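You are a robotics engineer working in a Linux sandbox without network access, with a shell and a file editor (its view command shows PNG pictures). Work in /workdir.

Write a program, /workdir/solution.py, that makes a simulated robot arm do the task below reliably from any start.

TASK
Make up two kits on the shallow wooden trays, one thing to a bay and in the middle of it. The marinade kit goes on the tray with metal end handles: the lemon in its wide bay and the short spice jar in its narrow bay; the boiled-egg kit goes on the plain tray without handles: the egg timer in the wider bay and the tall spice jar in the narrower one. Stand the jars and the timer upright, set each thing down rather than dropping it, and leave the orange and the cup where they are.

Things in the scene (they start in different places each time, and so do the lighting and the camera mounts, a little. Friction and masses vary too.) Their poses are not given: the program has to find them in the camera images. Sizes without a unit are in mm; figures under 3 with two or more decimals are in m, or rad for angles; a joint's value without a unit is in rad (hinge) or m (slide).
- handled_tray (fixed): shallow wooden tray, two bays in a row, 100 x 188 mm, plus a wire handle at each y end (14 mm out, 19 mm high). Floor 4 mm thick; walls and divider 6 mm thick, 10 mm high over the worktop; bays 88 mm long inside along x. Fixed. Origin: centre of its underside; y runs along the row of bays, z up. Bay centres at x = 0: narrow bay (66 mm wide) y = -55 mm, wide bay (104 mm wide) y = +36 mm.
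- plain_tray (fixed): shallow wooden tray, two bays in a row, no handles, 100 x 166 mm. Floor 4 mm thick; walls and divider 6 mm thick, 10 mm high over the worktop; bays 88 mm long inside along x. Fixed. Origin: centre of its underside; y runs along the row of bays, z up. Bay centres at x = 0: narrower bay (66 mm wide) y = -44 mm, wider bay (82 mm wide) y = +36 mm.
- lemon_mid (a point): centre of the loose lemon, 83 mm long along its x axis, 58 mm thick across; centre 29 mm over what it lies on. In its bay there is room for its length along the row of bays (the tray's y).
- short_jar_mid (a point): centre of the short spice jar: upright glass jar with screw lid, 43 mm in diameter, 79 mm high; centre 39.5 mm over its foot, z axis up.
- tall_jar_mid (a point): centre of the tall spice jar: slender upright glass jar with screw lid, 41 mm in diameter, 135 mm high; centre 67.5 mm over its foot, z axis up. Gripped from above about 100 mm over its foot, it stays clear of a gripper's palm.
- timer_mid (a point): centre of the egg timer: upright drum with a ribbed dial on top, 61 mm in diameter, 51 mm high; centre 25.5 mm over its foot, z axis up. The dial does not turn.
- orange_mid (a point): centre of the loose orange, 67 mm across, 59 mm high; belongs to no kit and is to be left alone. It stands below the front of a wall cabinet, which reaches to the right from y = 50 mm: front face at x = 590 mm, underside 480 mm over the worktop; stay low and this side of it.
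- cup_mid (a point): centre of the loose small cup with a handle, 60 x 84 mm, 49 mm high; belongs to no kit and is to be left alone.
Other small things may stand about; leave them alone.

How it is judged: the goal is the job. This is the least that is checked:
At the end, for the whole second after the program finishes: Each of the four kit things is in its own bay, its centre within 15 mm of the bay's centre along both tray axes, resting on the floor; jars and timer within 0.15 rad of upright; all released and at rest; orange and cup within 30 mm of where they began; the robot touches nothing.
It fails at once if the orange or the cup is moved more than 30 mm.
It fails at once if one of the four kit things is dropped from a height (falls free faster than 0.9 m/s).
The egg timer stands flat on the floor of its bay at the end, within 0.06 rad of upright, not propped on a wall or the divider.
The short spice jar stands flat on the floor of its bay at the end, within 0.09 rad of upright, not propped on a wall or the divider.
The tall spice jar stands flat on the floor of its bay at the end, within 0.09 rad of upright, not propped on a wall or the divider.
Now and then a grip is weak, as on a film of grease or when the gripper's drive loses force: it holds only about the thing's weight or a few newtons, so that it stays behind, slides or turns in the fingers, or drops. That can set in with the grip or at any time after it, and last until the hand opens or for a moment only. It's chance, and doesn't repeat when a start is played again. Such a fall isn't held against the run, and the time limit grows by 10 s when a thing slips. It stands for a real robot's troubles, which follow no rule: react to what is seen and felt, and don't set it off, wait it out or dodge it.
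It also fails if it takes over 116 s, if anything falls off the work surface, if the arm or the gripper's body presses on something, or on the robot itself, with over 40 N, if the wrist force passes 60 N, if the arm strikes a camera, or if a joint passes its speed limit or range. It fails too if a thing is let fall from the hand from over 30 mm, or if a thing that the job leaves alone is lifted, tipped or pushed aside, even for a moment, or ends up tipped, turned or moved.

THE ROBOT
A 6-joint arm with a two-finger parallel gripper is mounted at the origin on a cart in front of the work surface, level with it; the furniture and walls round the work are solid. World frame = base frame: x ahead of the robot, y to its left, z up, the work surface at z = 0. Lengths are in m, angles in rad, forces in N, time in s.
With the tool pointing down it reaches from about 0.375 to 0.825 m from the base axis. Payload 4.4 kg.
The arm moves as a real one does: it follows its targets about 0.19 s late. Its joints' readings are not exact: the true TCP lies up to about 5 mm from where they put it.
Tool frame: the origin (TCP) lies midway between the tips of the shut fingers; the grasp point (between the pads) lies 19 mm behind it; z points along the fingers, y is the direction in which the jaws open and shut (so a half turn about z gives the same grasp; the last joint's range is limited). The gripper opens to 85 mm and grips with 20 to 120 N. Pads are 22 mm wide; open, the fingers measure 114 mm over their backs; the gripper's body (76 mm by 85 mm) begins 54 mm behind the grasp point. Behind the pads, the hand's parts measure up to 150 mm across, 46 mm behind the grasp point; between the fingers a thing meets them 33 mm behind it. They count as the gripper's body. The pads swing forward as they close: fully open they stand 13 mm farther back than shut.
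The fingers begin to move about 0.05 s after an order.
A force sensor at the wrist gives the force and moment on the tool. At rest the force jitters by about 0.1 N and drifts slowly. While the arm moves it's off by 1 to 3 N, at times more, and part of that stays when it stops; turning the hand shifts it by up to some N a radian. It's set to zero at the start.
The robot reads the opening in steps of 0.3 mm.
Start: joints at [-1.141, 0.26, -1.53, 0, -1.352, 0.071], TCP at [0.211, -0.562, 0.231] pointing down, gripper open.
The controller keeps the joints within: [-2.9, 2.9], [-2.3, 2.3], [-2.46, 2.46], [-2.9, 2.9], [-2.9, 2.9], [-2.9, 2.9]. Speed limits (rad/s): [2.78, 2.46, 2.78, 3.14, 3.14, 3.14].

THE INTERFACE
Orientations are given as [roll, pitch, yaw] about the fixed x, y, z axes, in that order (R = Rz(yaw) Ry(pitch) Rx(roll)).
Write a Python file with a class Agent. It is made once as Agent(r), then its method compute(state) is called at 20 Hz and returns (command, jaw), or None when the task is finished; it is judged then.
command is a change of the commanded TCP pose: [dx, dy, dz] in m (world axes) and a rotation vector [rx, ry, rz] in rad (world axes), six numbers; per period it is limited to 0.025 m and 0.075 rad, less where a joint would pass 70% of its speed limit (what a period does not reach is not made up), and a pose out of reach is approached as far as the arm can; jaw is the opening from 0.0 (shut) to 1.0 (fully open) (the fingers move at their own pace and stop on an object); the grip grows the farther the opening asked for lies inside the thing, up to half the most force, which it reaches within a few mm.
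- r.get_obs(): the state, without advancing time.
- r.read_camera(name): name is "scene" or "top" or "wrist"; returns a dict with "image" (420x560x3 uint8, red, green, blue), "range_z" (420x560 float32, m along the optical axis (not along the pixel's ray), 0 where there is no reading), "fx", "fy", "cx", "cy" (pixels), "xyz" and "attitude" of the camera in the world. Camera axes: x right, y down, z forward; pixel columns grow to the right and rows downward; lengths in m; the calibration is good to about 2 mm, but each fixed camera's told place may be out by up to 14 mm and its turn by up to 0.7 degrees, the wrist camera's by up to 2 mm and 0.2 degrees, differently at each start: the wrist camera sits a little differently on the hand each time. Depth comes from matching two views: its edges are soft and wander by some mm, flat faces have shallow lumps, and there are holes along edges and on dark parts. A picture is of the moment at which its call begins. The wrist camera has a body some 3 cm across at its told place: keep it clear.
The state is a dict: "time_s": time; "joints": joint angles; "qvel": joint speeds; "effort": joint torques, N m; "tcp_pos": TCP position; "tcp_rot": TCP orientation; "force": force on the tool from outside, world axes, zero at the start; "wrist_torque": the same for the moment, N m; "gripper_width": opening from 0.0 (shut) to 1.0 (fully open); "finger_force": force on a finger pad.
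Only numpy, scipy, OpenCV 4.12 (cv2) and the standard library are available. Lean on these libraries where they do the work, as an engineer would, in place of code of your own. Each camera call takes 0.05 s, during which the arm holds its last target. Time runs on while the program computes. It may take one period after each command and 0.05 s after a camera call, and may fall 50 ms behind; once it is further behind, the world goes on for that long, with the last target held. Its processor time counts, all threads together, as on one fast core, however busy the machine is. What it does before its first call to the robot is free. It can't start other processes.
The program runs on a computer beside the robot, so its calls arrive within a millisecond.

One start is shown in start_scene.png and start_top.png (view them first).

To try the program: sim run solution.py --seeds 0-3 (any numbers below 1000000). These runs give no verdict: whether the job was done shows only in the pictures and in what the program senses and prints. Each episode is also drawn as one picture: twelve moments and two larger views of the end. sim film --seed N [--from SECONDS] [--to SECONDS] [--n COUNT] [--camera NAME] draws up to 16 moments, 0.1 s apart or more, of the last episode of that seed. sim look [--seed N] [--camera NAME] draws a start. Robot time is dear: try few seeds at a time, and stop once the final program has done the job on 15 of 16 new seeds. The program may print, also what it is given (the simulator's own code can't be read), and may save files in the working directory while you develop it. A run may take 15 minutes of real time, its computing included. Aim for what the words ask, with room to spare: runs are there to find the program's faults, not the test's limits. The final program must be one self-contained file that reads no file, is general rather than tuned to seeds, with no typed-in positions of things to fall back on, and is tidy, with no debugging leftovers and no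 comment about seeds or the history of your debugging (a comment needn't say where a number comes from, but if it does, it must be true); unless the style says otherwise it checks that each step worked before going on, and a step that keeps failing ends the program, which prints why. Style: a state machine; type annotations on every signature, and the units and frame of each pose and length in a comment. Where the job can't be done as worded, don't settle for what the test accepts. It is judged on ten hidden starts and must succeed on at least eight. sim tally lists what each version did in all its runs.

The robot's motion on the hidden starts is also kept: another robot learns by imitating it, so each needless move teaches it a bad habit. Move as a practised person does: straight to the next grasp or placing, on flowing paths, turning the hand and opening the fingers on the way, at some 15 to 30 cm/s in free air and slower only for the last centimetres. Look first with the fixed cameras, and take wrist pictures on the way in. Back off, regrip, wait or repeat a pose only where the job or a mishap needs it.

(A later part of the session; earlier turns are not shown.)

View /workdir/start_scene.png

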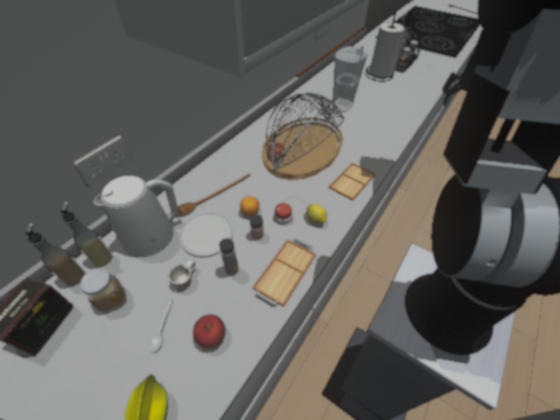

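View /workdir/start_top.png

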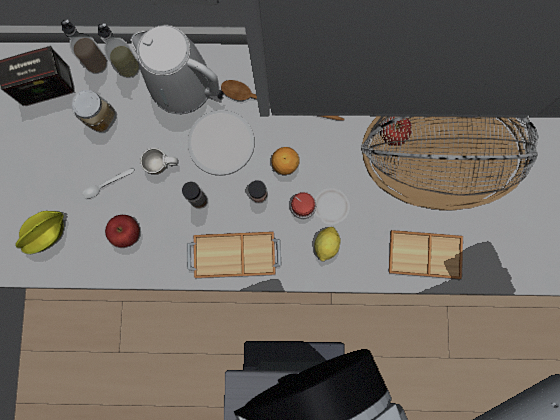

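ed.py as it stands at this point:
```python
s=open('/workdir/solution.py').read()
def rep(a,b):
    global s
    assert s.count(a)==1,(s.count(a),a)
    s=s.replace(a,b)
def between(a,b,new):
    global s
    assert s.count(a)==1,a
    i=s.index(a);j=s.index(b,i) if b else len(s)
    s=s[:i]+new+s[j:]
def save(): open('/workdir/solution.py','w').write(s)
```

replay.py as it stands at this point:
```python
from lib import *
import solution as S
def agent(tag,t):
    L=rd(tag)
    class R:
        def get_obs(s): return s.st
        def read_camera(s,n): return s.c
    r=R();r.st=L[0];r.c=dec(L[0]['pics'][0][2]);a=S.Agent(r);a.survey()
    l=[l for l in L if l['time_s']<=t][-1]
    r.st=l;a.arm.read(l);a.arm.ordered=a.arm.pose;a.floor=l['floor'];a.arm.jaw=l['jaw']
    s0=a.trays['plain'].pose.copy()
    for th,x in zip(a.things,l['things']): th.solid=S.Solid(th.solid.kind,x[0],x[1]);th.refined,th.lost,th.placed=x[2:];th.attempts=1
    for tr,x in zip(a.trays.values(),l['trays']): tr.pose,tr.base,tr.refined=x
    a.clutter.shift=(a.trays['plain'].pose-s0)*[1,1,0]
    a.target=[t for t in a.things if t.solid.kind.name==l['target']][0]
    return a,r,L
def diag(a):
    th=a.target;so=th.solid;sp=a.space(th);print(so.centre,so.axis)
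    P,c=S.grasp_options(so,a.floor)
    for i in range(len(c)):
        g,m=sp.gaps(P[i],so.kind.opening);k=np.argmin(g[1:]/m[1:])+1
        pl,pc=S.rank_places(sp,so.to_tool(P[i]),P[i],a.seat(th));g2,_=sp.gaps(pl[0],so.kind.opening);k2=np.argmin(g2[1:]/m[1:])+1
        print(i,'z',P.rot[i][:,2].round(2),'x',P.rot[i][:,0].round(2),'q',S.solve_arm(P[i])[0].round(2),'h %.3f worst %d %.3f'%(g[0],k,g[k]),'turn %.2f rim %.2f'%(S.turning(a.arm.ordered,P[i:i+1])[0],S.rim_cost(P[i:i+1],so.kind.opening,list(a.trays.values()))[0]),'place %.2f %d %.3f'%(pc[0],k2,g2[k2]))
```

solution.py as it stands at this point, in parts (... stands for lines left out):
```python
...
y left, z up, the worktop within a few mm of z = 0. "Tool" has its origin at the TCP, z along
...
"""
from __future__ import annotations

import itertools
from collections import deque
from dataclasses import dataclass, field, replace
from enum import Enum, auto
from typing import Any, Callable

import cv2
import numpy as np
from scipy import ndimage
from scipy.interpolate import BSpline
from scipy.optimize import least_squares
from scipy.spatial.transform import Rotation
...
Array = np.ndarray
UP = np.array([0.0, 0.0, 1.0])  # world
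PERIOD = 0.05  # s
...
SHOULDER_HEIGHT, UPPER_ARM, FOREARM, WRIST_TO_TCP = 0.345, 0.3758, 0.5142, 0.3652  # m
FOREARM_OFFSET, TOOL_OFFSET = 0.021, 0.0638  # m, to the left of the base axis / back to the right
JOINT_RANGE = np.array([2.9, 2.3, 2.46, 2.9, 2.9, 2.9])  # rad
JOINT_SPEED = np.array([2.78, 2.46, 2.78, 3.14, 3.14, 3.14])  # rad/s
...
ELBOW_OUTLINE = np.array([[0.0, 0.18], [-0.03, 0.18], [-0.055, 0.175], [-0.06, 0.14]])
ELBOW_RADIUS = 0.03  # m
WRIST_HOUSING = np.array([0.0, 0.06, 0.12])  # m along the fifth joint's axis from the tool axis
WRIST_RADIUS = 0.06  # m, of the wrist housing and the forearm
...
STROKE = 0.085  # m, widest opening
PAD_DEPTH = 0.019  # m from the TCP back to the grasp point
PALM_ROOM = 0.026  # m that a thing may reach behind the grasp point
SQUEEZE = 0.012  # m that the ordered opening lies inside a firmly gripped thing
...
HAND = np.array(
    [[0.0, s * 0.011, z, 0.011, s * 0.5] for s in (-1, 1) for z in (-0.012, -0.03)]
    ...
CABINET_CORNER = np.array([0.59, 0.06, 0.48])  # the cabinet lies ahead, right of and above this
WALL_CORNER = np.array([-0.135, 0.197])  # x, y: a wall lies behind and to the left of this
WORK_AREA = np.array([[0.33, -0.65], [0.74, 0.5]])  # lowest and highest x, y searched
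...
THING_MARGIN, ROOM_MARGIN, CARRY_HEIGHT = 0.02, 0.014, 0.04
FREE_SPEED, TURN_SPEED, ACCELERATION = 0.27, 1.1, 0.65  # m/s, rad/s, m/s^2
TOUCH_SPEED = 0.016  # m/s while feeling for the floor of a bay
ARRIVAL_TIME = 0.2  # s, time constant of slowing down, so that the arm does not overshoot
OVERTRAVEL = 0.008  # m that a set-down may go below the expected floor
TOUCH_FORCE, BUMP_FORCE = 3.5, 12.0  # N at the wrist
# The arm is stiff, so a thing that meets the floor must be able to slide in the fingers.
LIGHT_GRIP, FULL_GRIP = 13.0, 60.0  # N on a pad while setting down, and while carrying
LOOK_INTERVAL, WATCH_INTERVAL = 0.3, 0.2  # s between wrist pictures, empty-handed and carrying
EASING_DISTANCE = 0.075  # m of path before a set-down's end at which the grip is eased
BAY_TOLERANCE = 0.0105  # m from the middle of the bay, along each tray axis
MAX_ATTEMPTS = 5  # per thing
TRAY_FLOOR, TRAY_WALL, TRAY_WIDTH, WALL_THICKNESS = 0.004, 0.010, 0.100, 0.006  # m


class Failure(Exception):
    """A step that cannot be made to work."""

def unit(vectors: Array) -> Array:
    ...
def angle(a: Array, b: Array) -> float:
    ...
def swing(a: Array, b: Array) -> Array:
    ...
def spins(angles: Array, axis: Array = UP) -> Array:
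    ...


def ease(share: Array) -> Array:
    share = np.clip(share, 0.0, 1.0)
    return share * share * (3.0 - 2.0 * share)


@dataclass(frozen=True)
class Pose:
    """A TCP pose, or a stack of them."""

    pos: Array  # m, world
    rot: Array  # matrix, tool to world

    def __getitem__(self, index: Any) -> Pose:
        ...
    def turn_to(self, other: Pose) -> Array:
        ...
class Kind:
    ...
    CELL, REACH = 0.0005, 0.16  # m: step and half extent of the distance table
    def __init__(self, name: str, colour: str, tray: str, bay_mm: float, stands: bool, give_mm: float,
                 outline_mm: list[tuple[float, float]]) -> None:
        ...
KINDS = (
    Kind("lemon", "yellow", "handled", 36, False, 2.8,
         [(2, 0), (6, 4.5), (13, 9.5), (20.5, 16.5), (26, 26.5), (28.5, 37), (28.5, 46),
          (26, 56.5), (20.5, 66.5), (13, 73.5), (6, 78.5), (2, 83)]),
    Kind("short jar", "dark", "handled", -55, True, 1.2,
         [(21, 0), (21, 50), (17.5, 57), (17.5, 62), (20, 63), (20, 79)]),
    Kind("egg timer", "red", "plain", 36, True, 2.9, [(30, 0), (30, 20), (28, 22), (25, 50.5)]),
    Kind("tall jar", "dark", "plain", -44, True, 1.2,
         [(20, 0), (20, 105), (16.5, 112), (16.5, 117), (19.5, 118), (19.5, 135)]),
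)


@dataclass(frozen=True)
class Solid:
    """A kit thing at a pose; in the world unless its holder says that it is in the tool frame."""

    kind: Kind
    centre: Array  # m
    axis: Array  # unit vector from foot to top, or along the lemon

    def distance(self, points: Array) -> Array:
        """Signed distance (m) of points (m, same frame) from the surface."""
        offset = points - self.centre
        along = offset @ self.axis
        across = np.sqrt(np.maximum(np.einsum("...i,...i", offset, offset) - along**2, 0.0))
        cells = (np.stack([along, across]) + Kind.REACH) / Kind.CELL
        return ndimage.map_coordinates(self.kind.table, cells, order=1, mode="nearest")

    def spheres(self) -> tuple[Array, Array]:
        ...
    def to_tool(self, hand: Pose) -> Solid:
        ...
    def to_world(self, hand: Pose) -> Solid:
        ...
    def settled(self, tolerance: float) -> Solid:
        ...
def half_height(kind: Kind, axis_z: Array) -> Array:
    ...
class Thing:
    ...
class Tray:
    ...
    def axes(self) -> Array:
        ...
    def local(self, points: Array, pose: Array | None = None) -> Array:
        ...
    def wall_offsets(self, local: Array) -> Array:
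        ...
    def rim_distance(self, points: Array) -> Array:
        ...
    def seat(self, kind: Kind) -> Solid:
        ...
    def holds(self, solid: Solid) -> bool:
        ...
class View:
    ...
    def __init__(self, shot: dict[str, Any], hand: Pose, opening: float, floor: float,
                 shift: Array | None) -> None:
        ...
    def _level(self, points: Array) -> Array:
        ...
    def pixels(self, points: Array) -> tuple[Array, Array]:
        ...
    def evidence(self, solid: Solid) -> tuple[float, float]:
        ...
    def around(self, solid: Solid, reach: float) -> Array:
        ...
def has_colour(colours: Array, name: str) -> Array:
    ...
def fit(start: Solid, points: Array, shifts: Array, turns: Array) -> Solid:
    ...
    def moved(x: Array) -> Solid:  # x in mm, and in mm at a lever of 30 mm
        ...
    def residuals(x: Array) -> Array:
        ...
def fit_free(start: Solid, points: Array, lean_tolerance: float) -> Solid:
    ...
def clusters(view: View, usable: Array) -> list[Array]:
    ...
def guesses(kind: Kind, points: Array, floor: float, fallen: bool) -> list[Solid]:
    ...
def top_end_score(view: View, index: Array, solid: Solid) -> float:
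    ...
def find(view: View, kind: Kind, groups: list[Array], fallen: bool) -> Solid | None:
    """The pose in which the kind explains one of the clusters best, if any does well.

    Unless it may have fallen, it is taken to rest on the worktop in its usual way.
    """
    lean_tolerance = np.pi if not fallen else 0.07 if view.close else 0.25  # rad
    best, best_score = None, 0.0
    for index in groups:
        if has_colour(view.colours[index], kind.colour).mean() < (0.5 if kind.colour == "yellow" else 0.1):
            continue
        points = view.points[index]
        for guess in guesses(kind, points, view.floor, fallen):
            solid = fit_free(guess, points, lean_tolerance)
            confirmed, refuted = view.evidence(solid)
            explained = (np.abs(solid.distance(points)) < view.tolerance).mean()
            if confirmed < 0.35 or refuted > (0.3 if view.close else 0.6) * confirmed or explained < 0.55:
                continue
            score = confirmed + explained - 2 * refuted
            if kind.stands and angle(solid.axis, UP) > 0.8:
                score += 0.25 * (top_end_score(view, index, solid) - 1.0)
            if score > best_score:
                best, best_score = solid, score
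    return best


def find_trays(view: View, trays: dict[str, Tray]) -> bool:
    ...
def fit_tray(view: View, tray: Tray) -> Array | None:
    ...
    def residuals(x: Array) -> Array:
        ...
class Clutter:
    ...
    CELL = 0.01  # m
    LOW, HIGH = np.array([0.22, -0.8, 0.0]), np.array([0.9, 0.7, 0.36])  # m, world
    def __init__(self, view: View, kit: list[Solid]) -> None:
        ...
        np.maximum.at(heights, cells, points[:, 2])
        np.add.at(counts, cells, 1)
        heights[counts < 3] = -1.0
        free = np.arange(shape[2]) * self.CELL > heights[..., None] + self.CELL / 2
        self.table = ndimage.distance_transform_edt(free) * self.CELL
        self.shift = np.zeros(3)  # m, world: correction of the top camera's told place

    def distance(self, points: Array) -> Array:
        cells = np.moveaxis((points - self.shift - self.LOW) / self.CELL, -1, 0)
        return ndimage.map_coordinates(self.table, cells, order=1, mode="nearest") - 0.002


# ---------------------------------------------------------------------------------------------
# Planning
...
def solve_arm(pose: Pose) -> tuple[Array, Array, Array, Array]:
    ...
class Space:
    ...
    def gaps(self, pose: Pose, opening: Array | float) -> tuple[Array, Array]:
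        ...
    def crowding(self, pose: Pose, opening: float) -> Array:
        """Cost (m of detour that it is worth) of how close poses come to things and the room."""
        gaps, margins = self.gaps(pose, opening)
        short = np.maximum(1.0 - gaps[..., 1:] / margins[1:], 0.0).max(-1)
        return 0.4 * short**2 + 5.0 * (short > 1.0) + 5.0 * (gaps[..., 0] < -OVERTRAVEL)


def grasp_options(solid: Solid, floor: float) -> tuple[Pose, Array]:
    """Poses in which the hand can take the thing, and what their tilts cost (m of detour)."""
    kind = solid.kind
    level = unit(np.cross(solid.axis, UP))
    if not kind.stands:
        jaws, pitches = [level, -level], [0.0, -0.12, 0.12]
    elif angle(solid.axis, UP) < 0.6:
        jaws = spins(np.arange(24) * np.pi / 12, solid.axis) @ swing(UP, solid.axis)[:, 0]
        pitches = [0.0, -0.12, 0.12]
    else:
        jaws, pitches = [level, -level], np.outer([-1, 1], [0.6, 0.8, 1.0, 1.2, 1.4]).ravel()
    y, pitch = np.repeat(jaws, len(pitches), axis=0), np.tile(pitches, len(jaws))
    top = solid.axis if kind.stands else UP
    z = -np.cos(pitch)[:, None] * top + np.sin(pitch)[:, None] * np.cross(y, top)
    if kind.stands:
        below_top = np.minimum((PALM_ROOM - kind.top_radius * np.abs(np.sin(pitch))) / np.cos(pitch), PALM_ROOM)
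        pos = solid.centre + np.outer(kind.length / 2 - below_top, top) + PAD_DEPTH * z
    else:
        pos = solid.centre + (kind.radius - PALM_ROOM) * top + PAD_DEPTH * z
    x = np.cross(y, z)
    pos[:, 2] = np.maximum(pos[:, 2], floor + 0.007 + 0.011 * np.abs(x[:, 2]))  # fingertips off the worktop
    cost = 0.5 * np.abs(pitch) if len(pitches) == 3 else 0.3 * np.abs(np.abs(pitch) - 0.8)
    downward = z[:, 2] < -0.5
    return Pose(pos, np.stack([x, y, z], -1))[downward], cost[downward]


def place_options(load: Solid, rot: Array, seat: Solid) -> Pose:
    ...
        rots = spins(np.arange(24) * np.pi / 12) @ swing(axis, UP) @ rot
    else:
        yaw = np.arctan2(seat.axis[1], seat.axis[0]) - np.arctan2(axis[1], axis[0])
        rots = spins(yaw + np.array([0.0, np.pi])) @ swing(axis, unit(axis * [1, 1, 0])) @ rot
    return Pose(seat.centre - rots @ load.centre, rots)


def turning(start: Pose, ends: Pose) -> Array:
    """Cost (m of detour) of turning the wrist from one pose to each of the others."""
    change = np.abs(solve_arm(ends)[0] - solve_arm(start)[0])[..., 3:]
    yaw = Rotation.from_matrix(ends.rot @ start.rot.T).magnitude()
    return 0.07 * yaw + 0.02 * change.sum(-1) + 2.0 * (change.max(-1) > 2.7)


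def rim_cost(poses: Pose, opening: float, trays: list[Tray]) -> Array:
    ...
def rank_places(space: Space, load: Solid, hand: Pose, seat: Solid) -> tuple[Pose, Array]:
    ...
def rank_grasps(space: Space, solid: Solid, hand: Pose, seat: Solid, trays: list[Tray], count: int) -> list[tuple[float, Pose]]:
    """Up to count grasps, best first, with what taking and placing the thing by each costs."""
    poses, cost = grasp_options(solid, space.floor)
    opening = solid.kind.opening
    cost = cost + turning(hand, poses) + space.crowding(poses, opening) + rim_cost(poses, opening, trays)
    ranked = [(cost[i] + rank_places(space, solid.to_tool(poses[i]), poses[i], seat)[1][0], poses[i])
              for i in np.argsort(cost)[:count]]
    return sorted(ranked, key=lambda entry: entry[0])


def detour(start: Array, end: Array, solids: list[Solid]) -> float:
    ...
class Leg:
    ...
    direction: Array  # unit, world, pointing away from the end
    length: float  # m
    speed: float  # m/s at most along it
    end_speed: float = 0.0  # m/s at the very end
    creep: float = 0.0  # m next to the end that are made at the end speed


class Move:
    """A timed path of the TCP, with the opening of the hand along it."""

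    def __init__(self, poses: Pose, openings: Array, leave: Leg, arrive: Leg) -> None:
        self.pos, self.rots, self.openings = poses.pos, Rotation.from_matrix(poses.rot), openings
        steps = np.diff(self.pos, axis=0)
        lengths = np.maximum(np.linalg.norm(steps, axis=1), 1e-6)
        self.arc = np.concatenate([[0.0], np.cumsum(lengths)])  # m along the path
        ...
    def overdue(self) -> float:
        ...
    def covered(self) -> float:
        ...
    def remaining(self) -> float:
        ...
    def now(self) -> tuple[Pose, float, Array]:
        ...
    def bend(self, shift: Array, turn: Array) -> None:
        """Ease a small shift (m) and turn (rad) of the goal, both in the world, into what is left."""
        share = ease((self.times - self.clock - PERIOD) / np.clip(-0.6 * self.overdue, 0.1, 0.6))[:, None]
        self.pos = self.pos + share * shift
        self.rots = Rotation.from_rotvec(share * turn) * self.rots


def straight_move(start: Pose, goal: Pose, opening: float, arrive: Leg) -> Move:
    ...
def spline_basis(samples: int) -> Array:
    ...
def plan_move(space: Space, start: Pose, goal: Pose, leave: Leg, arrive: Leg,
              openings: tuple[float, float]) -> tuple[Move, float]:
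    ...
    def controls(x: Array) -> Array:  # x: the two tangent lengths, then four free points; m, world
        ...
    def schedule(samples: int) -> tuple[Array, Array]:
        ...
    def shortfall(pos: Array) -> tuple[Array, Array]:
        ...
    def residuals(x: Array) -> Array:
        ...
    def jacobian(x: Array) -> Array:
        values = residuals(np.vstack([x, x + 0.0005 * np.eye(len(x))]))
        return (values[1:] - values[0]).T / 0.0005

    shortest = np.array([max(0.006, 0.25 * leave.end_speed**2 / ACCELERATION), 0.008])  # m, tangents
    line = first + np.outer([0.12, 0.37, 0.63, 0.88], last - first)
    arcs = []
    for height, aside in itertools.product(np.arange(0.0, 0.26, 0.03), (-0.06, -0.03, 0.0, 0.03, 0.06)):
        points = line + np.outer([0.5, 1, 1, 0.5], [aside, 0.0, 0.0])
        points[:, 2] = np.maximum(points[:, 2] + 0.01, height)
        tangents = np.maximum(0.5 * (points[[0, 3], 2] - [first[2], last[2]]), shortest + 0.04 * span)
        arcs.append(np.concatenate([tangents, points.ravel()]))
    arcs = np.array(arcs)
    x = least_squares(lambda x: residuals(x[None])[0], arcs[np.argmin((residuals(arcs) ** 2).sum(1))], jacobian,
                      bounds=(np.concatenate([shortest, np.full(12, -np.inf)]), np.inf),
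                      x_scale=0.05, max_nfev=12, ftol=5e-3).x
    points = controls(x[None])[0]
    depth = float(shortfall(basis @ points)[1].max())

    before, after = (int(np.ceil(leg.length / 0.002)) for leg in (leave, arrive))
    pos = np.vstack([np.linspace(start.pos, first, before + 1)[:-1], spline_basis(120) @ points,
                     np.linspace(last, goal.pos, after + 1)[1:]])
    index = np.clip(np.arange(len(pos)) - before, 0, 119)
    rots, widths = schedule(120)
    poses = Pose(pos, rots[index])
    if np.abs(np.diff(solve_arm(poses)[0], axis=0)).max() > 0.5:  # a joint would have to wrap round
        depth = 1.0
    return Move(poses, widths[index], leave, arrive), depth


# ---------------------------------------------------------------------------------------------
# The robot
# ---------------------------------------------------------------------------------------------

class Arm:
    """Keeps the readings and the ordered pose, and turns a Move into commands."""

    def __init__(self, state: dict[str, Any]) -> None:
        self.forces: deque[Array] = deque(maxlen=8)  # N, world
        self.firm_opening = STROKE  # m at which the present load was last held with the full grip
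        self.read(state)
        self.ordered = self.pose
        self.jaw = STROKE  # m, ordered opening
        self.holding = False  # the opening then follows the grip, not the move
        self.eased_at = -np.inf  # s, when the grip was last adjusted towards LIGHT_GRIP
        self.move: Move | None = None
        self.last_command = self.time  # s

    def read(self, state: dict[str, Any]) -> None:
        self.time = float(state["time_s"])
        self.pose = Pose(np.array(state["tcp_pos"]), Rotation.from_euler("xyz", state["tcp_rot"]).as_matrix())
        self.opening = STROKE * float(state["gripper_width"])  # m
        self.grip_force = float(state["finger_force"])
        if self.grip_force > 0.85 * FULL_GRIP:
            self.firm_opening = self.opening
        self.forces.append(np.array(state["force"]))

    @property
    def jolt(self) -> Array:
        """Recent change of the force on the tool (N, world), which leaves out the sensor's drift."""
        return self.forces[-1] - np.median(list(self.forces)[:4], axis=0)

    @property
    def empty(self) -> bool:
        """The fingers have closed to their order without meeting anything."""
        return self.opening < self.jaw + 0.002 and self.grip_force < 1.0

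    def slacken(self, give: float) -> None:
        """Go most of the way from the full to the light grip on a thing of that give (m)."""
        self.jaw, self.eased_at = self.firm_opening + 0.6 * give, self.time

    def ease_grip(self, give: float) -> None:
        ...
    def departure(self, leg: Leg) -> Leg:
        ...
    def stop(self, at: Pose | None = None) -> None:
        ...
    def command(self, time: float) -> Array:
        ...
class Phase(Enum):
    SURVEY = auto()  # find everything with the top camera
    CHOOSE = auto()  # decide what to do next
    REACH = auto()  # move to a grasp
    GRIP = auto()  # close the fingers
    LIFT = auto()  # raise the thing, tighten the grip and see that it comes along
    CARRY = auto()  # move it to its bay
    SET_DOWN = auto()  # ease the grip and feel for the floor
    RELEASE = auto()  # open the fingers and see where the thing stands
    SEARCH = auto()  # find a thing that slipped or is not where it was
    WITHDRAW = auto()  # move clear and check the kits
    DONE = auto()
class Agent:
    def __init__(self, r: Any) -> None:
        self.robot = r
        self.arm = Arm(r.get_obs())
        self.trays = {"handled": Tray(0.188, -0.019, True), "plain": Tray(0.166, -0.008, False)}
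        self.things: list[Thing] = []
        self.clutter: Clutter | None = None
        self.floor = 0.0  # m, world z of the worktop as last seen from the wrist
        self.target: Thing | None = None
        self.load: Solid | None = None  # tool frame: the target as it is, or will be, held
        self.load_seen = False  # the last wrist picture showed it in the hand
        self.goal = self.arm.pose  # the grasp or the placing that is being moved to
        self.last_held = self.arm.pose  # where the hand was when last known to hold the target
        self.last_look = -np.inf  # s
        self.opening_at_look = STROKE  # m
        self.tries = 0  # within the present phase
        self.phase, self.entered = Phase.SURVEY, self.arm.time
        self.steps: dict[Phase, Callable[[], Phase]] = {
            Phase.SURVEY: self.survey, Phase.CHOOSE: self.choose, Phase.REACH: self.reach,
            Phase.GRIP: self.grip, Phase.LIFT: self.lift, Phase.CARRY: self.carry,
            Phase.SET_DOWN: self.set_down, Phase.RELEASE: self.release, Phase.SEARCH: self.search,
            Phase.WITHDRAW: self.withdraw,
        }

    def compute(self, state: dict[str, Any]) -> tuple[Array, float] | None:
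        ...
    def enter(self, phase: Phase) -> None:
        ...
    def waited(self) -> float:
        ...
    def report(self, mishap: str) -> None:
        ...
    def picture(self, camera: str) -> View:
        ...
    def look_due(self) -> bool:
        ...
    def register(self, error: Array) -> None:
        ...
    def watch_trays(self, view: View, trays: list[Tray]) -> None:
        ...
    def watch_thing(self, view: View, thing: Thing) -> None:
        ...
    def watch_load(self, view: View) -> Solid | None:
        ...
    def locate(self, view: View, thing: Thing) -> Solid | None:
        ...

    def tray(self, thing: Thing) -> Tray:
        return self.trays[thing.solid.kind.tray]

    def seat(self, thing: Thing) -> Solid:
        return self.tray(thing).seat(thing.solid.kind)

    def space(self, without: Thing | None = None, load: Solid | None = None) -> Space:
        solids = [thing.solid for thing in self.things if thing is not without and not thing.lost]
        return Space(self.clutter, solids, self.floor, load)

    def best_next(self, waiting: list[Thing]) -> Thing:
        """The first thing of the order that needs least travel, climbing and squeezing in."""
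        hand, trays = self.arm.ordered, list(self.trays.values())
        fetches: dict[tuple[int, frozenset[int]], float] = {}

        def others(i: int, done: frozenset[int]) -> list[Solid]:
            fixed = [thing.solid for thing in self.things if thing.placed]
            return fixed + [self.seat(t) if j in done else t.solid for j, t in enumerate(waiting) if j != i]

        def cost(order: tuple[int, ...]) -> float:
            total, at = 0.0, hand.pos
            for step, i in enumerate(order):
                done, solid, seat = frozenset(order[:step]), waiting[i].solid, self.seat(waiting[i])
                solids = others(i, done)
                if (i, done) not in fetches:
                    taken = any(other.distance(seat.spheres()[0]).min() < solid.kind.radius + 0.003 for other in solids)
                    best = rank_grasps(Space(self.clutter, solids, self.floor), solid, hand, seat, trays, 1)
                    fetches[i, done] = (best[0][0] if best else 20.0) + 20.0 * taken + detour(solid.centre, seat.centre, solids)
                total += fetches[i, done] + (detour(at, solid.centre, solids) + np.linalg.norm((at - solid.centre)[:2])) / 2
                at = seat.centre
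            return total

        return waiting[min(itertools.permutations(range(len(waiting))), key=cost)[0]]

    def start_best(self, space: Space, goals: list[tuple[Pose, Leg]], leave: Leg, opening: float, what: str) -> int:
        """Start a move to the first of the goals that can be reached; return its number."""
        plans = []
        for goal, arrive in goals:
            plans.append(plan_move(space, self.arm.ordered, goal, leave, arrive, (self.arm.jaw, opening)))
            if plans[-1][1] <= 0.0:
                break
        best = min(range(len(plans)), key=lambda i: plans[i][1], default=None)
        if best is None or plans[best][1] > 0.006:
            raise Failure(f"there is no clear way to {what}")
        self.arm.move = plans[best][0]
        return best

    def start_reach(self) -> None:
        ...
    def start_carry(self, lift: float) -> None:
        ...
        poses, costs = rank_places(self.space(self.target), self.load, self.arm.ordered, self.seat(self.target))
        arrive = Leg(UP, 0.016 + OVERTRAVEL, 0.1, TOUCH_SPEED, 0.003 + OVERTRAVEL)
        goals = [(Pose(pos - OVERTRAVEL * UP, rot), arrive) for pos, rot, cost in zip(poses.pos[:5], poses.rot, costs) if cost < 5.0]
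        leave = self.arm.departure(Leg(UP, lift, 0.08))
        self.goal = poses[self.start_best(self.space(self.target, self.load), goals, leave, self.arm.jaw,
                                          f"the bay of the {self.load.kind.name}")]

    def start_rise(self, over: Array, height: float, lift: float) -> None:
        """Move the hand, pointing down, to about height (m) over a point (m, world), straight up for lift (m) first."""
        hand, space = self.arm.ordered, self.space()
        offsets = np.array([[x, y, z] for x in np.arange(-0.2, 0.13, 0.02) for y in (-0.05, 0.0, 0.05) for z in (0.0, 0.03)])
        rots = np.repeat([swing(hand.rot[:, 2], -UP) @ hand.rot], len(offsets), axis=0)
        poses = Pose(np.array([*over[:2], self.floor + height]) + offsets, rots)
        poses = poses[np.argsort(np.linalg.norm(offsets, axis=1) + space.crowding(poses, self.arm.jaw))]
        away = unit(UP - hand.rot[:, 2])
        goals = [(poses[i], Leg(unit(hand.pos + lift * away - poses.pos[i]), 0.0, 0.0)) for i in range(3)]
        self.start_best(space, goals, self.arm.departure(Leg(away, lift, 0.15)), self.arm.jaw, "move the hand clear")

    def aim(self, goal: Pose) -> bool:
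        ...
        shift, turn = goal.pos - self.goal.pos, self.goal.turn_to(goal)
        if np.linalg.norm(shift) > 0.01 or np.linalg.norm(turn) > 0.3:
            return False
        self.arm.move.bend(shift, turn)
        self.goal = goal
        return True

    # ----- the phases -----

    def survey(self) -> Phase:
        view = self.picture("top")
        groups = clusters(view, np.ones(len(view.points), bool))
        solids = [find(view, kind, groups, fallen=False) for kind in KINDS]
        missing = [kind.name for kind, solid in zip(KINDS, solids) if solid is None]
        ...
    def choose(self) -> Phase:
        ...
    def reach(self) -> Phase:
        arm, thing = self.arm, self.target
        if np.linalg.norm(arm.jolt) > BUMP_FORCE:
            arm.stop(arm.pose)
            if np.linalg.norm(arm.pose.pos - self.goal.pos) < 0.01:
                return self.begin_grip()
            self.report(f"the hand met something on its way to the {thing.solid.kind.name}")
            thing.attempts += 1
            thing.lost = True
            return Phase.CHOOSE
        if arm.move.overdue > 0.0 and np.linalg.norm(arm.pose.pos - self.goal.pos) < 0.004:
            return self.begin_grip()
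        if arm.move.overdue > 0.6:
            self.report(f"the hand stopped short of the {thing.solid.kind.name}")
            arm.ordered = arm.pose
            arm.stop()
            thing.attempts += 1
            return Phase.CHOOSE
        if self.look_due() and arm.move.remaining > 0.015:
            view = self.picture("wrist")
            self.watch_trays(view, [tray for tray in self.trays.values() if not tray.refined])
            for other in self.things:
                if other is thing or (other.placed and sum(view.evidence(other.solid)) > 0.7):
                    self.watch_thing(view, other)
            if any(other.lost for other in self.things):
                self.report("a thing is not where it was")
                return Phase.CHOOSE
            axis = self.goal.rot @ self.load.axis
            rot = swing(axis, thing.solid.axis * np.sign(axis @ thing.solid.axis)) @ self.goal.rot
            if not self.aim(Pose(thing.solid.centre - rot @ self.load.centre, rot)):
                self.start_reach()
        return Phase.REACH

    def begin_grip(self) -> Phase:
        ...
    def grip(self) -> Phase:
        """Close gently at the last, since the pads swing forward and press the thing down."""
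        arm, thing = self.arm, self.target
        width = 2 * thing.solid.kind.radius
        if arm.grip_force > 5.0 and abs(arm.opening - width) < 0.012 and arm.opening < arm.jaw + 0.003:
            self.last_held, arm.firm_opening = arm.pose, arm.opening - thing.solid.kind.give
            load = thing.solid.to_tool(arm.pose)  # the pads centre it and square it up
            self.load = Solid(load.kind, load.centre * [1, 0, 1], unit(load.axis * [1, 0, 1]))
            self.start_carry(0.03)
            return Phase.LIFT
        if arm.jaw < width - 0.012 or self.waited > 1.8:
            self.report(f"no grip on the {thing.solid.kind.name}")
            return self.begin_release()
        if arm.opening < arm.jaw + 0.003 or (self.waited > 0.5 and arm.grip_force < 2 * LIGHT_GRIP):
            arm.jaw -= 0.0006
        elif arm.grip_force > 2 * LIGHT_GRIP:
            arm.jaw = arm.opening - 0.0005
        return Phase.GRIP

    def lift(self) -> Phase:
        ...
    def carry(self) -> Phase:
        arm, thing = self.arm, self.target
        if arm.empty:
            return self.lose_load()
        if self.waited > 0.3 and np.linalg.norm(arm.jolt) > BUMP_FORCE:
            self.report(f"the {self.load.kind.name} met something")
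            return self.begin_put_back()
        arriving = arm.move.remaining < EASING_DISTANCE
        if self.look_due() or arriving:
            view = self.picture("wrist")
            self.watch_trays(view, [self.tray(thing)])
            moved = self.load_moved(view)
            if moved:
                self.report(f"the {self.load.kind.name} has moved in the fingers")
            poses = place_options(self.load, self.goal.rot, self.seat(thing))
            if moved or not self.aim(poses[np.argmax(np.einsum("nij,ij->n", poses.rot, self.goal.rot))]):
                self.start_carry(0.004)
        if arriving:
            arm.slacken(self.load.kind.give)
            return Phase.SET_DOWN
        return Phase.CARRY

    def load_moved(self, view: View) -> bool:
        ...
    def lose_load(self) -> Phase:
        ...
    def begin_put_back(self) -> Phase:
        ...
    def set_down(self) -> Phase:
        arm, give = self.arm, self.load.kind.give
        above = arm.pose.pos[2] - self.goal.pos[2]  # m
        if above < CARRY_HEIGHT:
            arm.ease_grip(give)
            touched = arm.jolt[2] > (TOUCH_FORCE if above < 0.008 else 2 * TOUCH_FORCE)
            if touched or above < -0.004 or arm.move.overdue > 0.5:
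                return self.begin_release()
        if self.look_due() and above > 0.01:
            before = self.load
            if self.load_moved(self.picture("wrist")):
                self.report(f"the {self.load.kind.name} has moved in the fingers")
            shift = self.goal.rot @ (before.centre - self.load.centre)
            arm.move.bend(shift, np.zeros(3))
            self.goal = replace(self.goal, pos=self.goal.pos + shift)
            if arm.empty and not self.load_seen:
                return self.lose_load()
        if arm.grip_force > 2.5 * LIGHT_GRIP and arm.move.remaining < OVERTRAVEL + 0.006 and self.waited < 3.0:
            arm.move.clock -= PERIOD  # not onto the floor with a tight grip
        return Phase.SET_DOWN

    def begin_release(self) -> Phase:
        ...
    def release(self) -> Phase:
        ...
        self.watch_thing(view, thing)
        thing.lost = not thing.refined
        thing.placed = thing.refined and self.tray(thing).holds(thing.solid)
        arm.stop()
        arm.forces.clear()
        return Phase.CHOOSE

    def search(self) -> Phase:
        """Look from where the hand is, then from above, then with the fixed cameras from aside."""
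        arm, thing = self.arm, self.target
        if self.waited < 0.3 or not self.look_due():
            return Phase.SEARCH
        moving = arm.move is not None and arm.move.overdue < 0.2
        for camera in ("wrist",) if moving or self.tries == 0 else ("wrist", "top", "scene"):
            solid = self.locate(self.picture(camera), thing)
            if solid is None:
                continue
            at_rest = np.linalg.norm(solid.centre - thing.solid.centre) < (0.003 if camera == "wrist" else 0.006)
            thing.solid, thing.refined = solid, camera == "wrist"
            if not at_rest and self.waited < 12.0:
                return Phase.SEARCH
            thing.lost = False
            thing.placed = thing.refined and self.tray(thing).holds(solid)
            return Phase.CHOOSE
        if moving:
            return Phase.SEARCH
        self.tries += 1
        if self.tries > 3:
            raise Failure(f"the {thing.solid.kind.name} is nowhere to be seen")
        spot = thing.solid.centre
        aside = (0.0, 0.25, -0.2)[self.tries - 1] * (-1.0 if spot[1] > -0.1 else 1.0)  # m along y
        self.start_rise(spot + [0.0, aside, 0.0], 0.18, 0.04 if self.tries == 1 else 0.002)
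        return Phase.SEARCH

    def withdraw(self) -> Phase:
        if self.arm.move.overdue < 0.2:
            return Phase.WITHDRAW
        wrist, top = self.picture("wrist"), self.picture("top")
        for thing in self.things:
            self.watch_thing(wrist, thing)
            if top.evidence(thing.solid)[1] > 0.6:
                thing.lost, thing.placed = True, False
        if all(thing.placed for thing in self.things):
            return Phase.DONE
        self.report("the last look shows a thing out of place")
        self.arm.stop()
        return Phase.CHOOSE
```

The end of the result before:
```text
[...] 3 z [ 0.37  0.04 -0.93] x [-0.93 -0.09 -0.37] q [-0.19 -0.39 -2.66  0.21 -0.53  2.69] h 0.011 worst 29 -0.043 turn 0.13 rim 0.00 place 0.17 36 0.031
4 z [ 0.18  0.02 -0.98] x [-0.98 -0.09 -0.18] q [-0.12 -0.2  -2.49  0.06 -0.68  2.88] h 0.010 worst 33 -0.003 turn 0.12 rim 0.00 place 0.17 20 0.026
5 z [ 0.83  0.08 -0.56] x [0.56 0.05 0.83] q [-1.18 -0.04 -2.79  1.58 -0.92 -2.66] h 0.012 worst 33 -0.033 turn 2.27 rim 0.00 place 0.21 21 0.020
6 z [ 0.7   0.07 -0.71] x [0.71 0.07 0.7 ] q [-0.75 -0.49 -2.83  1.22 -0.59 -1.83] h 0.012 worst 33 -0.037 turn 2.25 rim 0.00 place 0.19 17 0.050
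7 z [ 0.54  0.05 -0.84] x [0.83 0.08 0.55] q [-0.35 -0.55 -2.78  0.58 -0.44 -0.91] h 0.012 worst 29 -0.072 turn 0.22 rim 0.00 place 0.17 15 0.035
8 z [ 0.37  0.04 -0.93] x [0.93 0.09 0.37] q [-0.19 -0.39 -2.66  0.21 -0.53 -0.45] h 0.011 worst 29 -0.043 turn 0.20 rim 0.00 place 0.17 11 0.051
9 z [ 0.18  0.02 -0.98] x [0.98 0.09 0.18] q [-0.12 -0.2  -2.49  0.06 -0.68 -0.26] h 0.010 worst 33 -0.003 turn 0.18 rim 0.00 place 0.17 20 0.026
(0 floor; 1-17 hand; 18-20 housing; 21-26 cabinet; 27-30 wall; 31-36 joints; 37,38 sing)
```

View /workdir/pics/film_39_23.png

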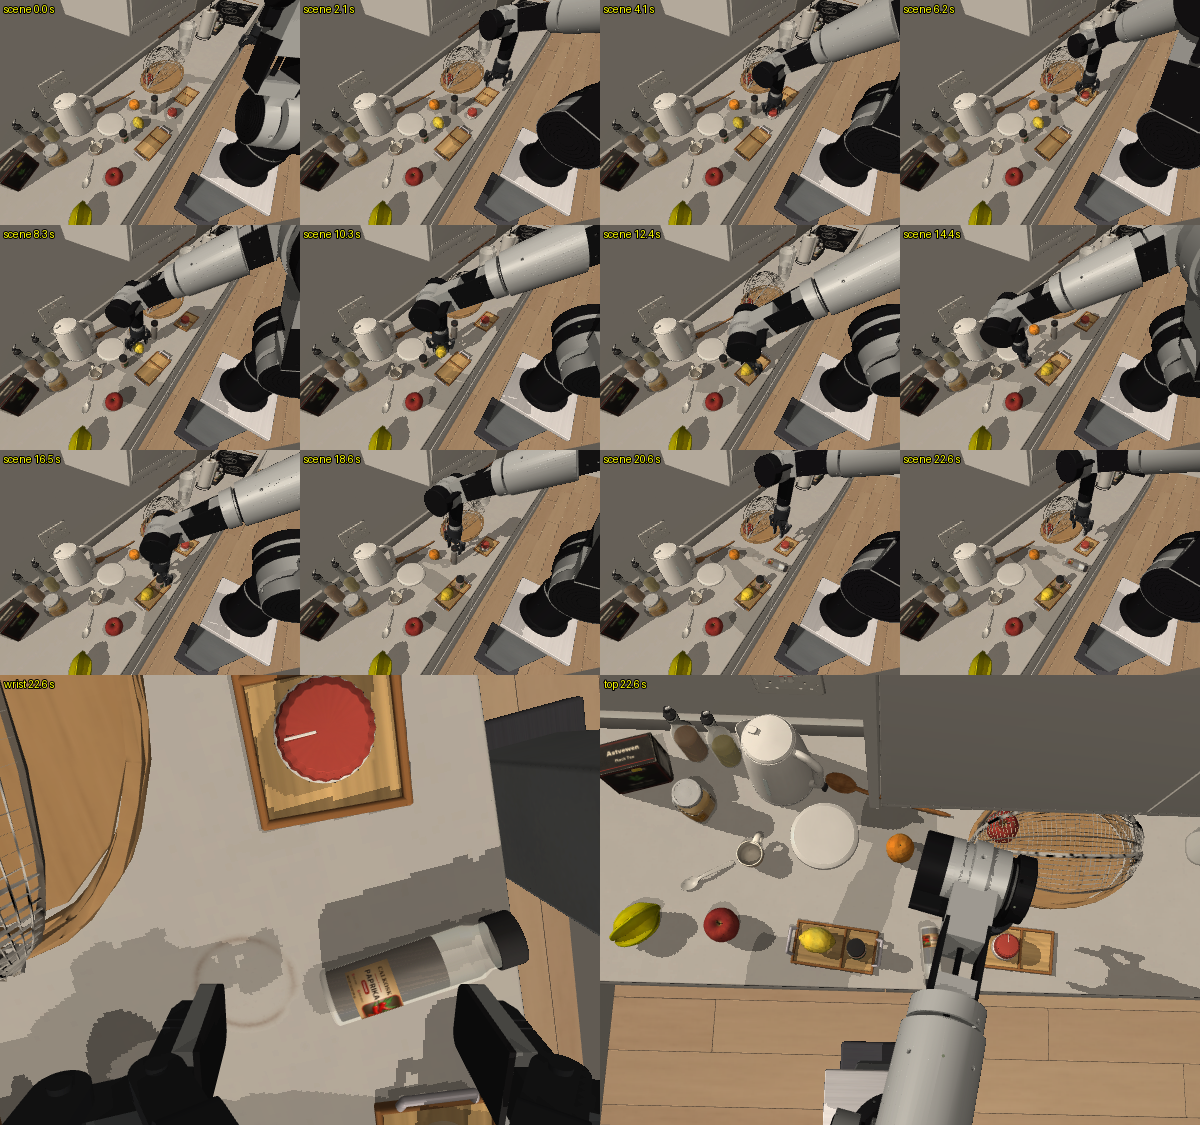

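```bash
cd /workdir; cat > mc.py <<'E'
from replay import *
import sys,time
rng=np.random.default_rng(0)
res={}
for f in sorted(glob.glob('logs/*'))[:4]:
    tag=f[-12:-4];L=rd(tag)
    for kind in ('tall jar','short jar','egg timer'):
        ts=[l['time_s'] for l in L if l['phase']=='CARRY' and l['target']==kind]
        if not ts: continue
        a,r,_=agent(tag,ts[0]);th=a.target;k=th.solid.kind
        n=0
        while n<10:
            an=rng.uniform(0,6.28);so=S.Solid(k,np.array([rng.uniform(.39,.56),rng.uniform(-.3,.25),a.floor+k.radius]),np.array([np.cos(an),np.sin(an),0]))
            c,rr=so.spheres();sp=a.space(th)
            if min([o.distance(c).min() for o in sp.solids]+[a.clutter.distance(c).min()])<k.radius+.01: continue
            n+=1;th.solid=so;th.lost=False
            a.arm.ordered=a.arm.pose=S.Pose(np.array([.48,so.centre[1],.18]),Rot.from_euler('xyz',[np.pi,0,-1.2]).as_matrix());a.arm.move=None;a.arm.jaw=k.opening
            t=time.process_time();out='ok'
            try:
                for step in range(2):
                    stage='reach';a.start_reach();a.arm.ordered=a.arm.pose=a.goal;a.arm.move=None;a.arm.jaw=2*k.radius;stage='carry';a.start_carry(.03)
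                    if getattr(a,'layby',None) is None: break
                    out='shunt';th.solid=a.layby;a.arm.ordered=a.arm.pose=a.goal;a.arm.move=None;a.arm.jaw=k.opening
                else: out='loop'
            except S.Failure as e: out=stage+str(step)
            res.setdefault(kind,[]).append(out)
            if out not in('ok',) and len(sys.argv)>1: print(kind,so.centre.round(2),round(an,1),out,'%.2f'%(time.process_time()-t))
from collections import Counter
for k,v in res.items(): print(k,Counter(v))
E
OMP_NUM_THREADS=1 python3 mc.py v
```

```text
short jar [0.51 0.09 0.02] 2.6 carry0 0.14
short jar [0.56 0.23 0.02] 5.4 carry0 0.52
short jar [0.48 0.21 0.02] 4.8 reach0 0.27
egg timer [0.46 0.16 0.03] 5.2 reach0 0.35
egg timer [0.41 0.18 0.03] 5.9 reach0 0.31
tall jar [ 0.42 -0.01  0.02] 3.6 reach0 0.41
tall jar [0.47 0.2  0.02] 5.5 reach0 0.30
short jar [0.47 0.24 0.02] 5.1 reach0 0.25
short jar [ 0.52 -0.03  0.02] 6.2 carry0 0.56
egg timer [ 0.42 -0.08  0.03] 2.2 carry0 0.08
egg timer [ 0.45 -0.2   0.03] 4.4 carry0 0.20
tall jar [0.44 0.09 0.02] 0.9 reach0 0.23
tall jar [0.42 0.24 0.02] 3.6 reach0 0.30
tall jar [ 0.53 -0.08  0.02] 5.4 reach0 0.40
short jar [0.43 0.13 0.02] 3.3 carry0 0.17
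egg timer [ 0.44 -0.15  0.03] 2.5 carry0 0.13
egg timer [ 0.55 -0.16  0.03] 5.5 carry0 0.78
tall jar [0.44 0.02 0.02] 1.2 reach0 0.23
short jar [ 0.43 -0.14  0.03] 2.2 carry0 0.11
egg timer [0.41 0.07 0.03] 2.7 carry0 0.18
tall jar Counter({'ok': 34, 'reach0': 6})
short jar Counter({'ok': 33, 'carry0': 5, 'reach0': 2})
egg timer Counter({'ok': 33, 'carry0': 5, 'reach0': 2})
```

```bash
cd /workdir; python3 - <<'E'
from ed import *
rep("from typing import Any, Callable","from typing import Any, Callable, Iterator")
rep("BAY_TOLERANCE = 0.0105","BAY_TOLERANCE = 0.008")
rep('''    def distance(self, points: Array) -> Array:
        """Signed distance''','''    @property
    def fallen(self) -> bool:
        """It should stand but lies on its side (world frame)."""
        return self.kind.stands and angle(self.axis, UP) > 0.6

    def distance(self, points: Array) -> Array:
        """Signed distance''')
rep("if kind.stands and angle(solid.axis, UP) > 0.8:","if solid.fallen:")
rep("return 0.4 * short**2 + 5.0 * (short > 1.0) + 5.0 * (gaps[..., 0] < -OVERTRAVEL)",
    "return 0.4 * short**2 + BLOCKED * ((gaps[..., 1:].min(-1) < -0.002) | (gaps[..., 0] < -OVERTRAVEL))")
rep("MAX_ATTEMPTS = 5  # per thing","MAX_ATTEMPTS = 6  # per thing\nBLOCKED = 10.0  # m of detour: the cost of what cannot be done")
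between("def grasp_options(","def turning(",'''def grasp_options(solid: Solid, seat: Solid, floor: float) -> tuple[Pose, Array]:
    """Poses in which the hand can take the thing to its seat, and what their tilts cost (m of detour)."""
    kind = solid.kind
    level = unit(np.cross(solid.axis, UP))
    flat = seat.fallen or not kind.stands
    if solid.fallen and not flat:  # a slanted grasp near the top lets the hand stand it up
        jaws, pitches, best = [level, -level], np.outer([-1, 1], [0.6, 0.8, 1.0, 1.2, 1.4]).ravel(), 0.8
    else:
        around = spins(np.arange(24) * np.pi / 12, solid.axis) @ swing(UP, solid.axis)[:, 0]
        jaws, pitches, best = [level, -level] if flat else around, [0.0, -0.12, 0.12], 0.0
    y, pitch = np.repeat(jaws, len(pitches), axis=0), np.tile(pitches, len(jaws))
    top = np.cross(level, solid.axis) if flat else solid.axis
    z = -np.cos(pitch)[:, None] * top + np.sin(pitch)[:, None] * np.cross(y, top)
    if flat:
        pos = solid.centre + (kind.radius - PALM_ROOM) * top + PAD_DEPTH * z
    else:
        below_top = np.minimum((PALM_ROOM - kind.top_radius * np.abs(np.sin(pitch))) / np.cos(pitch), PALM_ROOM)
        pos = solid.centre + np.outer(kind.length / 2 - below_top, top) + PAD_DEPTH * z
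    x = np.cross(y, z)
    pos[:, 2] = np.maximum(pos[:, 2], floor + 0.007 + 0.011 * np.abs(x[:, 2]))  # fingertips off the worktop
    downward = z[:, 2] < -0.5
    return Pose(pos, np.stack([x, y, z], -1))[downward], 0.4 * np.abs(np.abs(pitch[downward]) - best)


def place_options(load: Solid, rot: Array, seat: Solid) -> Pose:
    """Poses that put the load (tool frame; the hand now turned as rot) on its seat (world)."""
    axis = rot @ load.axis
    if load.kind.stands and not seat.fallen:
        rots = spins(np.arange(24) * np.pi / 12) @ swing(axis, UP) @ rot
    else:
        yaw = np.arctan2(seat.axis[1], seat.axis[0]) - np.arctan2(axis[1], axis[0])
        half_turns = np.array([0.0] if load.kind.stands else [0.0, np.pi])
        rots = spins(yaw + half_turns) @ swing(axis, unit(axis * [1, 1, 0])) @ rot
    return Pose(seat.centre - rots @ load.centre, rots)


''')
rep("poses, cost = grasp_options(solid, space.floor)","poses, cost = grasp_options(solid, seat, space.floor)")
rep("(best[0][0] if best else 20.0) + 20.0 * taken","min(best[0][0], BLOCKED) + 2 * BLOCKED * taken")
rep('''    return Move(poses, widths[index], leave, arrive), depth
''','''    return Move(poses, widths[index], leave, arrive), depth


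def plan_first(space: Space, start: Pose, goals: list[tuple[Pose, Leg]], leave: Leg,
               openings: tuple[float, float]) -> tuple[Move, Pose] | None:
    """A move to the first of the goals that has a clear way, or to one that very nearly has."""
    best, best_depth = None, 0.004  # m: the covering spheres are about that much too large
    for goal, arrive in goals:
        move, depth = plan_move(space, start, goal, leave, arrive, openings)
        if depth < best_depth:
            best, best_depth = (move, goal), depth
        if depth <= 0.0:
            break
    return best


def plan_carry(space: Space, load: Solid, hand: Pose, seat: Solid, leave: Leg) -> tuple[Move, Pose] | None:
    """A move that takes the load (tool frame) down onto its seat, and the pose of touching down."""
    poses, costs = rank_places(space, load, hand, seat)
    arrive = Leg(UP, 0.016 + OVERTRAVEL, 0.1, TOUCH_SPEED, 0.003 + OVERTRAVEL)
    goals = [(Pose(pos - OVERTRAVEL * UP, rot), arrive)
             for pos, rot, cost in zip(poses.pos[:5], poses.rot, costs) if cost < BLOCKED]
    plan = plan_first(replace(space, load=load), hand, goals, leave, (2 * load.kind.radius,) * 2)
    return plan and (plan[0], replace(plan[1], pos=plan[1].pos + OVERTRAVEL * UP))


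def lay_bys(space: Space, solid: Solid, trays: list[Tray]) -> list[Solid]:
    """Free places on the worktop for a fallen thing, with its top away from the robot; nearest first."""
    spots = []
    for x, y, yaw in itertools.product(np.arange(0.45, 0.57, 0.03), np.arange(-0.3, 0.31, 0.04), (-1.5, -0.9, 0.9, 1.5)):
        spot = Solid(solid.kind, np.array([x, y, space.floor + solid.kind.radius]), np.array([np.cos(yaw), np.sin(yaw), 0.0]))
        centres = spot.spheres()[0]
        gaps = [other.distance(centres) for other in (space.clutter, *space.solids)]
        gaps += [(np.abs(tray.local(centres)) - [TRAY_WIDTH / 2, tray.length / 2]).max(1) + 0.015 for tray in trays]
        if np.min(gaps) > solid.kind.radius + 0.035:
            spots.append(spot)
    return sorted(spots, key=lambda spot: np.linalg.norm(spot.centre - solid.centre) + 0.05 * angle(spot.axis, solid.axis))
''')
rep("@dataclass(frozen=True)\nclass Leg:","@dataclass(frozen=True)\nclass Leg:")
rep('''class Move:
    """A timed''','''LIFT_OFF = Leg(UP, 0.03, 0.08)  # how a carry begins


class Move:
    """A timed''')
between("    def space(self, without","    def best_next(",'''    def space(self, without: Thing | None = None) -> Space:
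        solids = [thing.solid for thing in self.things if thing is not without and not thing.lost]
        return Space(self.clutter, solids, self.floor)

    def destination(self) -> Solid:
        return self.lay_by or self.seat(self.target)

''')
between("    def start_best(self","    def start_rise(",'''    def grasps(self, solid: Solid, seat: Solid) -> list[Pose]:
        """Grasps of the target at that pose, best first; if it has fallen, only such as reach the seat."""
        space = self.space(self.target)
        ranked = rank_grasps(space, solid, self.arm.ordered, seat, list(self.trays.values()), 20 if solid.fallen else 4)
        poses = (pose for cost, pose in ranked[:5] if cost < BLOCKED)
        if solid.fallen:
            poses = itertools.islice((p for p in poses if plan_carry(space, solid.to_tool(p), p, seat, LIFT_OFF)), 2)
        return list(poses)

    def ways(self) -> Iterator[tuple[Solid | None, list[Pose]]]:
        """Lay-by and grasps for the target: straight to its bay, else turned round on the worktop first."""
        solid, seat = self.target.solid, self.seat(self.target)
        yield None, self.grasps(solid, seat)
        if solid.fallen:
            for spot in lay_bys(self.space(self.target), solid, list(self.trays.values()))[:16]:
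                grasps = self.grasps(solid, spot)
                if grasps and self.grasps(spot, seat):
                    yield spot, grasps

    def start_reach(self) -> None:
        hand, solid = self.arm.ordered, self.target.solid
        low = hand.pos[2] < 0.2
        away = unit(UP - hand.rot[:, 2]) if low else unit((solid.centre - hand.pos) * [1, 1, 0])
        leave = self.arm.departure(Leg(away, 0.008, 0.15))
        for lay_by, grasps in self.ways():
            goals = [(pose, Leg(unit(UP - pose.rot[:, 2]), 0.012, 0.08)) for pose in grasps]
            astride = [(pose, leg) for pose, leg in goals if np.linalg.norm(hand.turn_to(pose)) < 0.3
                       and (np.abs((pose.pos - hand.pos) @ hand.rot) < [0.02, 0.008, 0.07]).all()]
            if astride:  # the fingers are round it already, or just above it
                plan = straight_move(hand, astride[0][0], solid.kind.opening, astride[0][1]), astride[0][0]
            else:
                plan = plan_first(self.space(), hand, goals, leave, (self.arm.jaw, solid.kind.opening))
            if plan:
                (self.arm.move, self.goal), self.lay_by = plan, lay_by
                self.load = solid.to_tool(self.goal)
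                return
        raise Failure(f"there is no clear way to fetch the {solid.kind.name}")

    def start_carry(self) -> bool:
        """Plan the way from here to the load's destination; False if there is none."""
        plan = plan_carry(self.space(self.target), self.load, self.arm.ordered, self.destination(),
                          self.arm.departure(LIFT_OFF))
        if plan:
            self.arm.move, self.goal = plan
        return plan is not None

''')
between("        self.start_best(space, goals","    # ----- the phases",'''        plan = plan_first(space, hand, goals, self.arm.departure(Leg(away, lift, 0.15)), (self.arm.jaw,) * 2)
        if plan is None:
            raise Failure("there is no clear way up for the hand")
        self.arm.move = plan[0]

    def is_near_goal(self, goal: Pose) -> bool:
        return bool(np.linalg.norm(goal.pos - self.goal.pos) < 0.01 and np.linalg.norm(self.goal.turn_to(goal)) < 0.3)

    def aim(self, goal: Pose) -> None:
        """Ease the present move over to a changed goal."""
        self.arm.move.bend(goal.pos - self.goal.pos, self.goal.turn_to(goal))
        self.goal = goal

''')
rep('''            if not self.aim(Pose(thing.solid.centre - rot @ self.load.centre, rot)):
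                self.start_reach()
''','''            goal = Pose(thing.solid.centre - rot @ self.load.centre, rot)
            if self.is_near_goal(goal):
                self.aim(goal)
            else:
                self.start_reach()
''')
rep('''            self.start_carry(0.03)
            return Phase.LIFT
''','''            if self.start_carry():
                return Phase.LIFT
            self.report(f"no clear way to carry the {load.kind.name}")
            return self.begin_release()
''')
rep('''            poses = place_options(self.load, self.goal.rot, self.seat(thing))
            if moved or not self.aim(poses[np.argmax(np.einsum("nij,ij->n", poses.rot, self.goal.rot))]):
                self.start_carry(0.004)
''','''            poses = place_options(self.load, self.goal.rot, self.destination())
            goal = poses[np.argmax(np.einsum("nij,ij->n", poses.rot, self.goal.rot))]
            if (self.is_near_goal(goal) and not moved) or arm.move.remaining < 0.1 or not self.start_carry():
                self.aim(goal)
''')
rep('''            shift = self.goal.rot @ (before.centre - self.load.centre)
            arm.move.bend(shift, np.zeros(3))
            self.goal = replace(self.goal, pos=self.goal.pos + shift)
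''','''            self.aim(replace(self.goal, pos=self.goal.pos + self.goal.rot @ (before.centre - self.load.centre)))
''')
rep('''        self.load_seen = False''','''        self.lay_by: Solid | None = None  # world: where the target is to be laid instead of its bay
        self.load_seen = False''')
rep('''"""Ease a small shift (m) and turn (rad)''','''"""Ease a shift (m) and turn (rad)''')
between("    def search(self)","    def withdraw(",'''    def search(self) -> Phase:
        """Look from where the hand is, then from above; the fixed cameras tell where else to look."""
        arm, thing = self.arm, self.target
        if self.waited < 0.3 or not self.look_due():
            return Phase.SEARCH
        solid = self.locate(self.picture("wrist"), thing)
        if solid is not None:
            at_rest = np.linalg.norm(solid.centre - thing.solid.centre) < 0.003 and angle(solid.axis, thing.solid.axis) % 3.0 < 0.2
            thing.solid = solid
            if not at_rest and self.waited < 15.0:
                return Phase.SEARCH
            thing.lost, thing.refined, thing.placed = False, True, self.tray(thing).holds(solid)
            return Phase.CHOOSE
        if arm.move is not None and arm.move.overdue < 0.2:
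            return Phase.SEARCH
        self.tries += 1
        if self.tries > MAX_ATTEMPTS:
            raise Failure(f"the {thing.solid.kind.name} is nowhere to be seen")
        spot = thing.solid.centre
        if self.tries > 1:
            sighting = self.locate(self.picture("top"), thing) or self.locate(self.picture("scene"), thing)
            aside = np.array([0.48, (0.15, -0.3)[self.tries % 2], 0.0])  # m, world: the arm hides another part
            spot = sighting.centre if sighting else aside
        self.start_rise(spot, 0.18, 0.04 if self.tries == 1 else 0.002)
        return Phase.SEARCH

''')
rep(" and angle(solid.axis, thing.solid.axis) % 3.0 < 0.2"," and abs(solid.axis @ thing.solid.axis) > 0.98")
save()
E
sed -i "s/a.start_carry(.03)/ok=a.start_carry()\n                    if not ok: raise S.Failure()/; s/getattr(a,'layby',None)/a.lay_by/; s/a.layby/a.lay_by/" mc.py; sed -i 's/S.grasp_options(so,a.floor)/S.grasp_options(so,a.seat(th),a.floor)/' replay.py; OMP_NUM_THREADS=1 python3 mc.py v
```

```text
tall jar [ 0.49 -0.12  0.02] 2.2 shunt 0.87
short jar [0.51 0.09 0.02] 2.6 shunt 0.81
short jar [0.51 0.04 0.02] 0.3 reach0 0.19
short jar [0.48 0.21 0.02] 4.8 reach0 0.19
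egg timer [0.46 0.16 0.03] 5.2 shunt 0.82
egg timer [0.41 0.18 0.03] 5.9 shunt 0.84
tall jar [ 0.51 -0.21  0.02] 4.2 reach0 0.09
tall jar [0.54 0.01 0.02] 2.5 shunt 0.86
tall jar [ 0.42 -0.01  0.02] 3.6 reach0 0.11
tall jar [0.39 0.12 0.02] 3.6 shunt 3.11
tall jar [0.47 0.2  0.02] 5.5 shunt 7.33
short jar [0.47 0.24 0.02] 5.1 shunt 0.97
egg timer [ 0.42 -0.08  0.03] 2.2 shunt 0.82
egg timer [ 0.45 -0.2   0.03] 4.4 shunt 0.84
tall jar [0.44 0.09 0.02] 0.9 reach0 0.20
tall jar [0.42 0.24 0.02] 3.6 shunt 0.95
tall jar [ 0.53 -0.08  0.02] 5.4 shunt 2.20
short jar [0.49 0.23 0.02] 1.1 reach0 0.18
short jar [0.43 0.13 0.02] 3.3 shunt 1.87
short jar [ 0.47 -0.14  0.02] 3.3 shunt 0.96
egg timer [ 0.42 -0.24  0.03] 3.8 shunt 0.81
egg timer [ 0.44 -0.15  0.03] 2.5 shunt 0.89
egg timer [ 0.55 -0.16  0.03] 5.5 shunt 2.32
tall jar [0.44 0.02 0.02] 1.2 shunt 0.89
short jar [ 0.47 -0.18  0.03] 2.4 reach0 0.21
short jar [ 0.43 -0.14  0.03] 2.2 shunt 0.89
short jar [ 0.46 -0.09  0.03] 5.8 shunt 0.91
short jar [0.5  0.06 0.03] 3.8 shunt 3.91
egg timer [0.41 0.07 0.03] 2.7 shunt 1.08
tall jar Counter({'ok': 30, 'shunt': 7, 'reach0': 3})
short jar Counter({'ok': 29, 'shunt': 7, 'reach0': 4})
egg timer Counter({'ok': 32, 'shunt': 8})
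```

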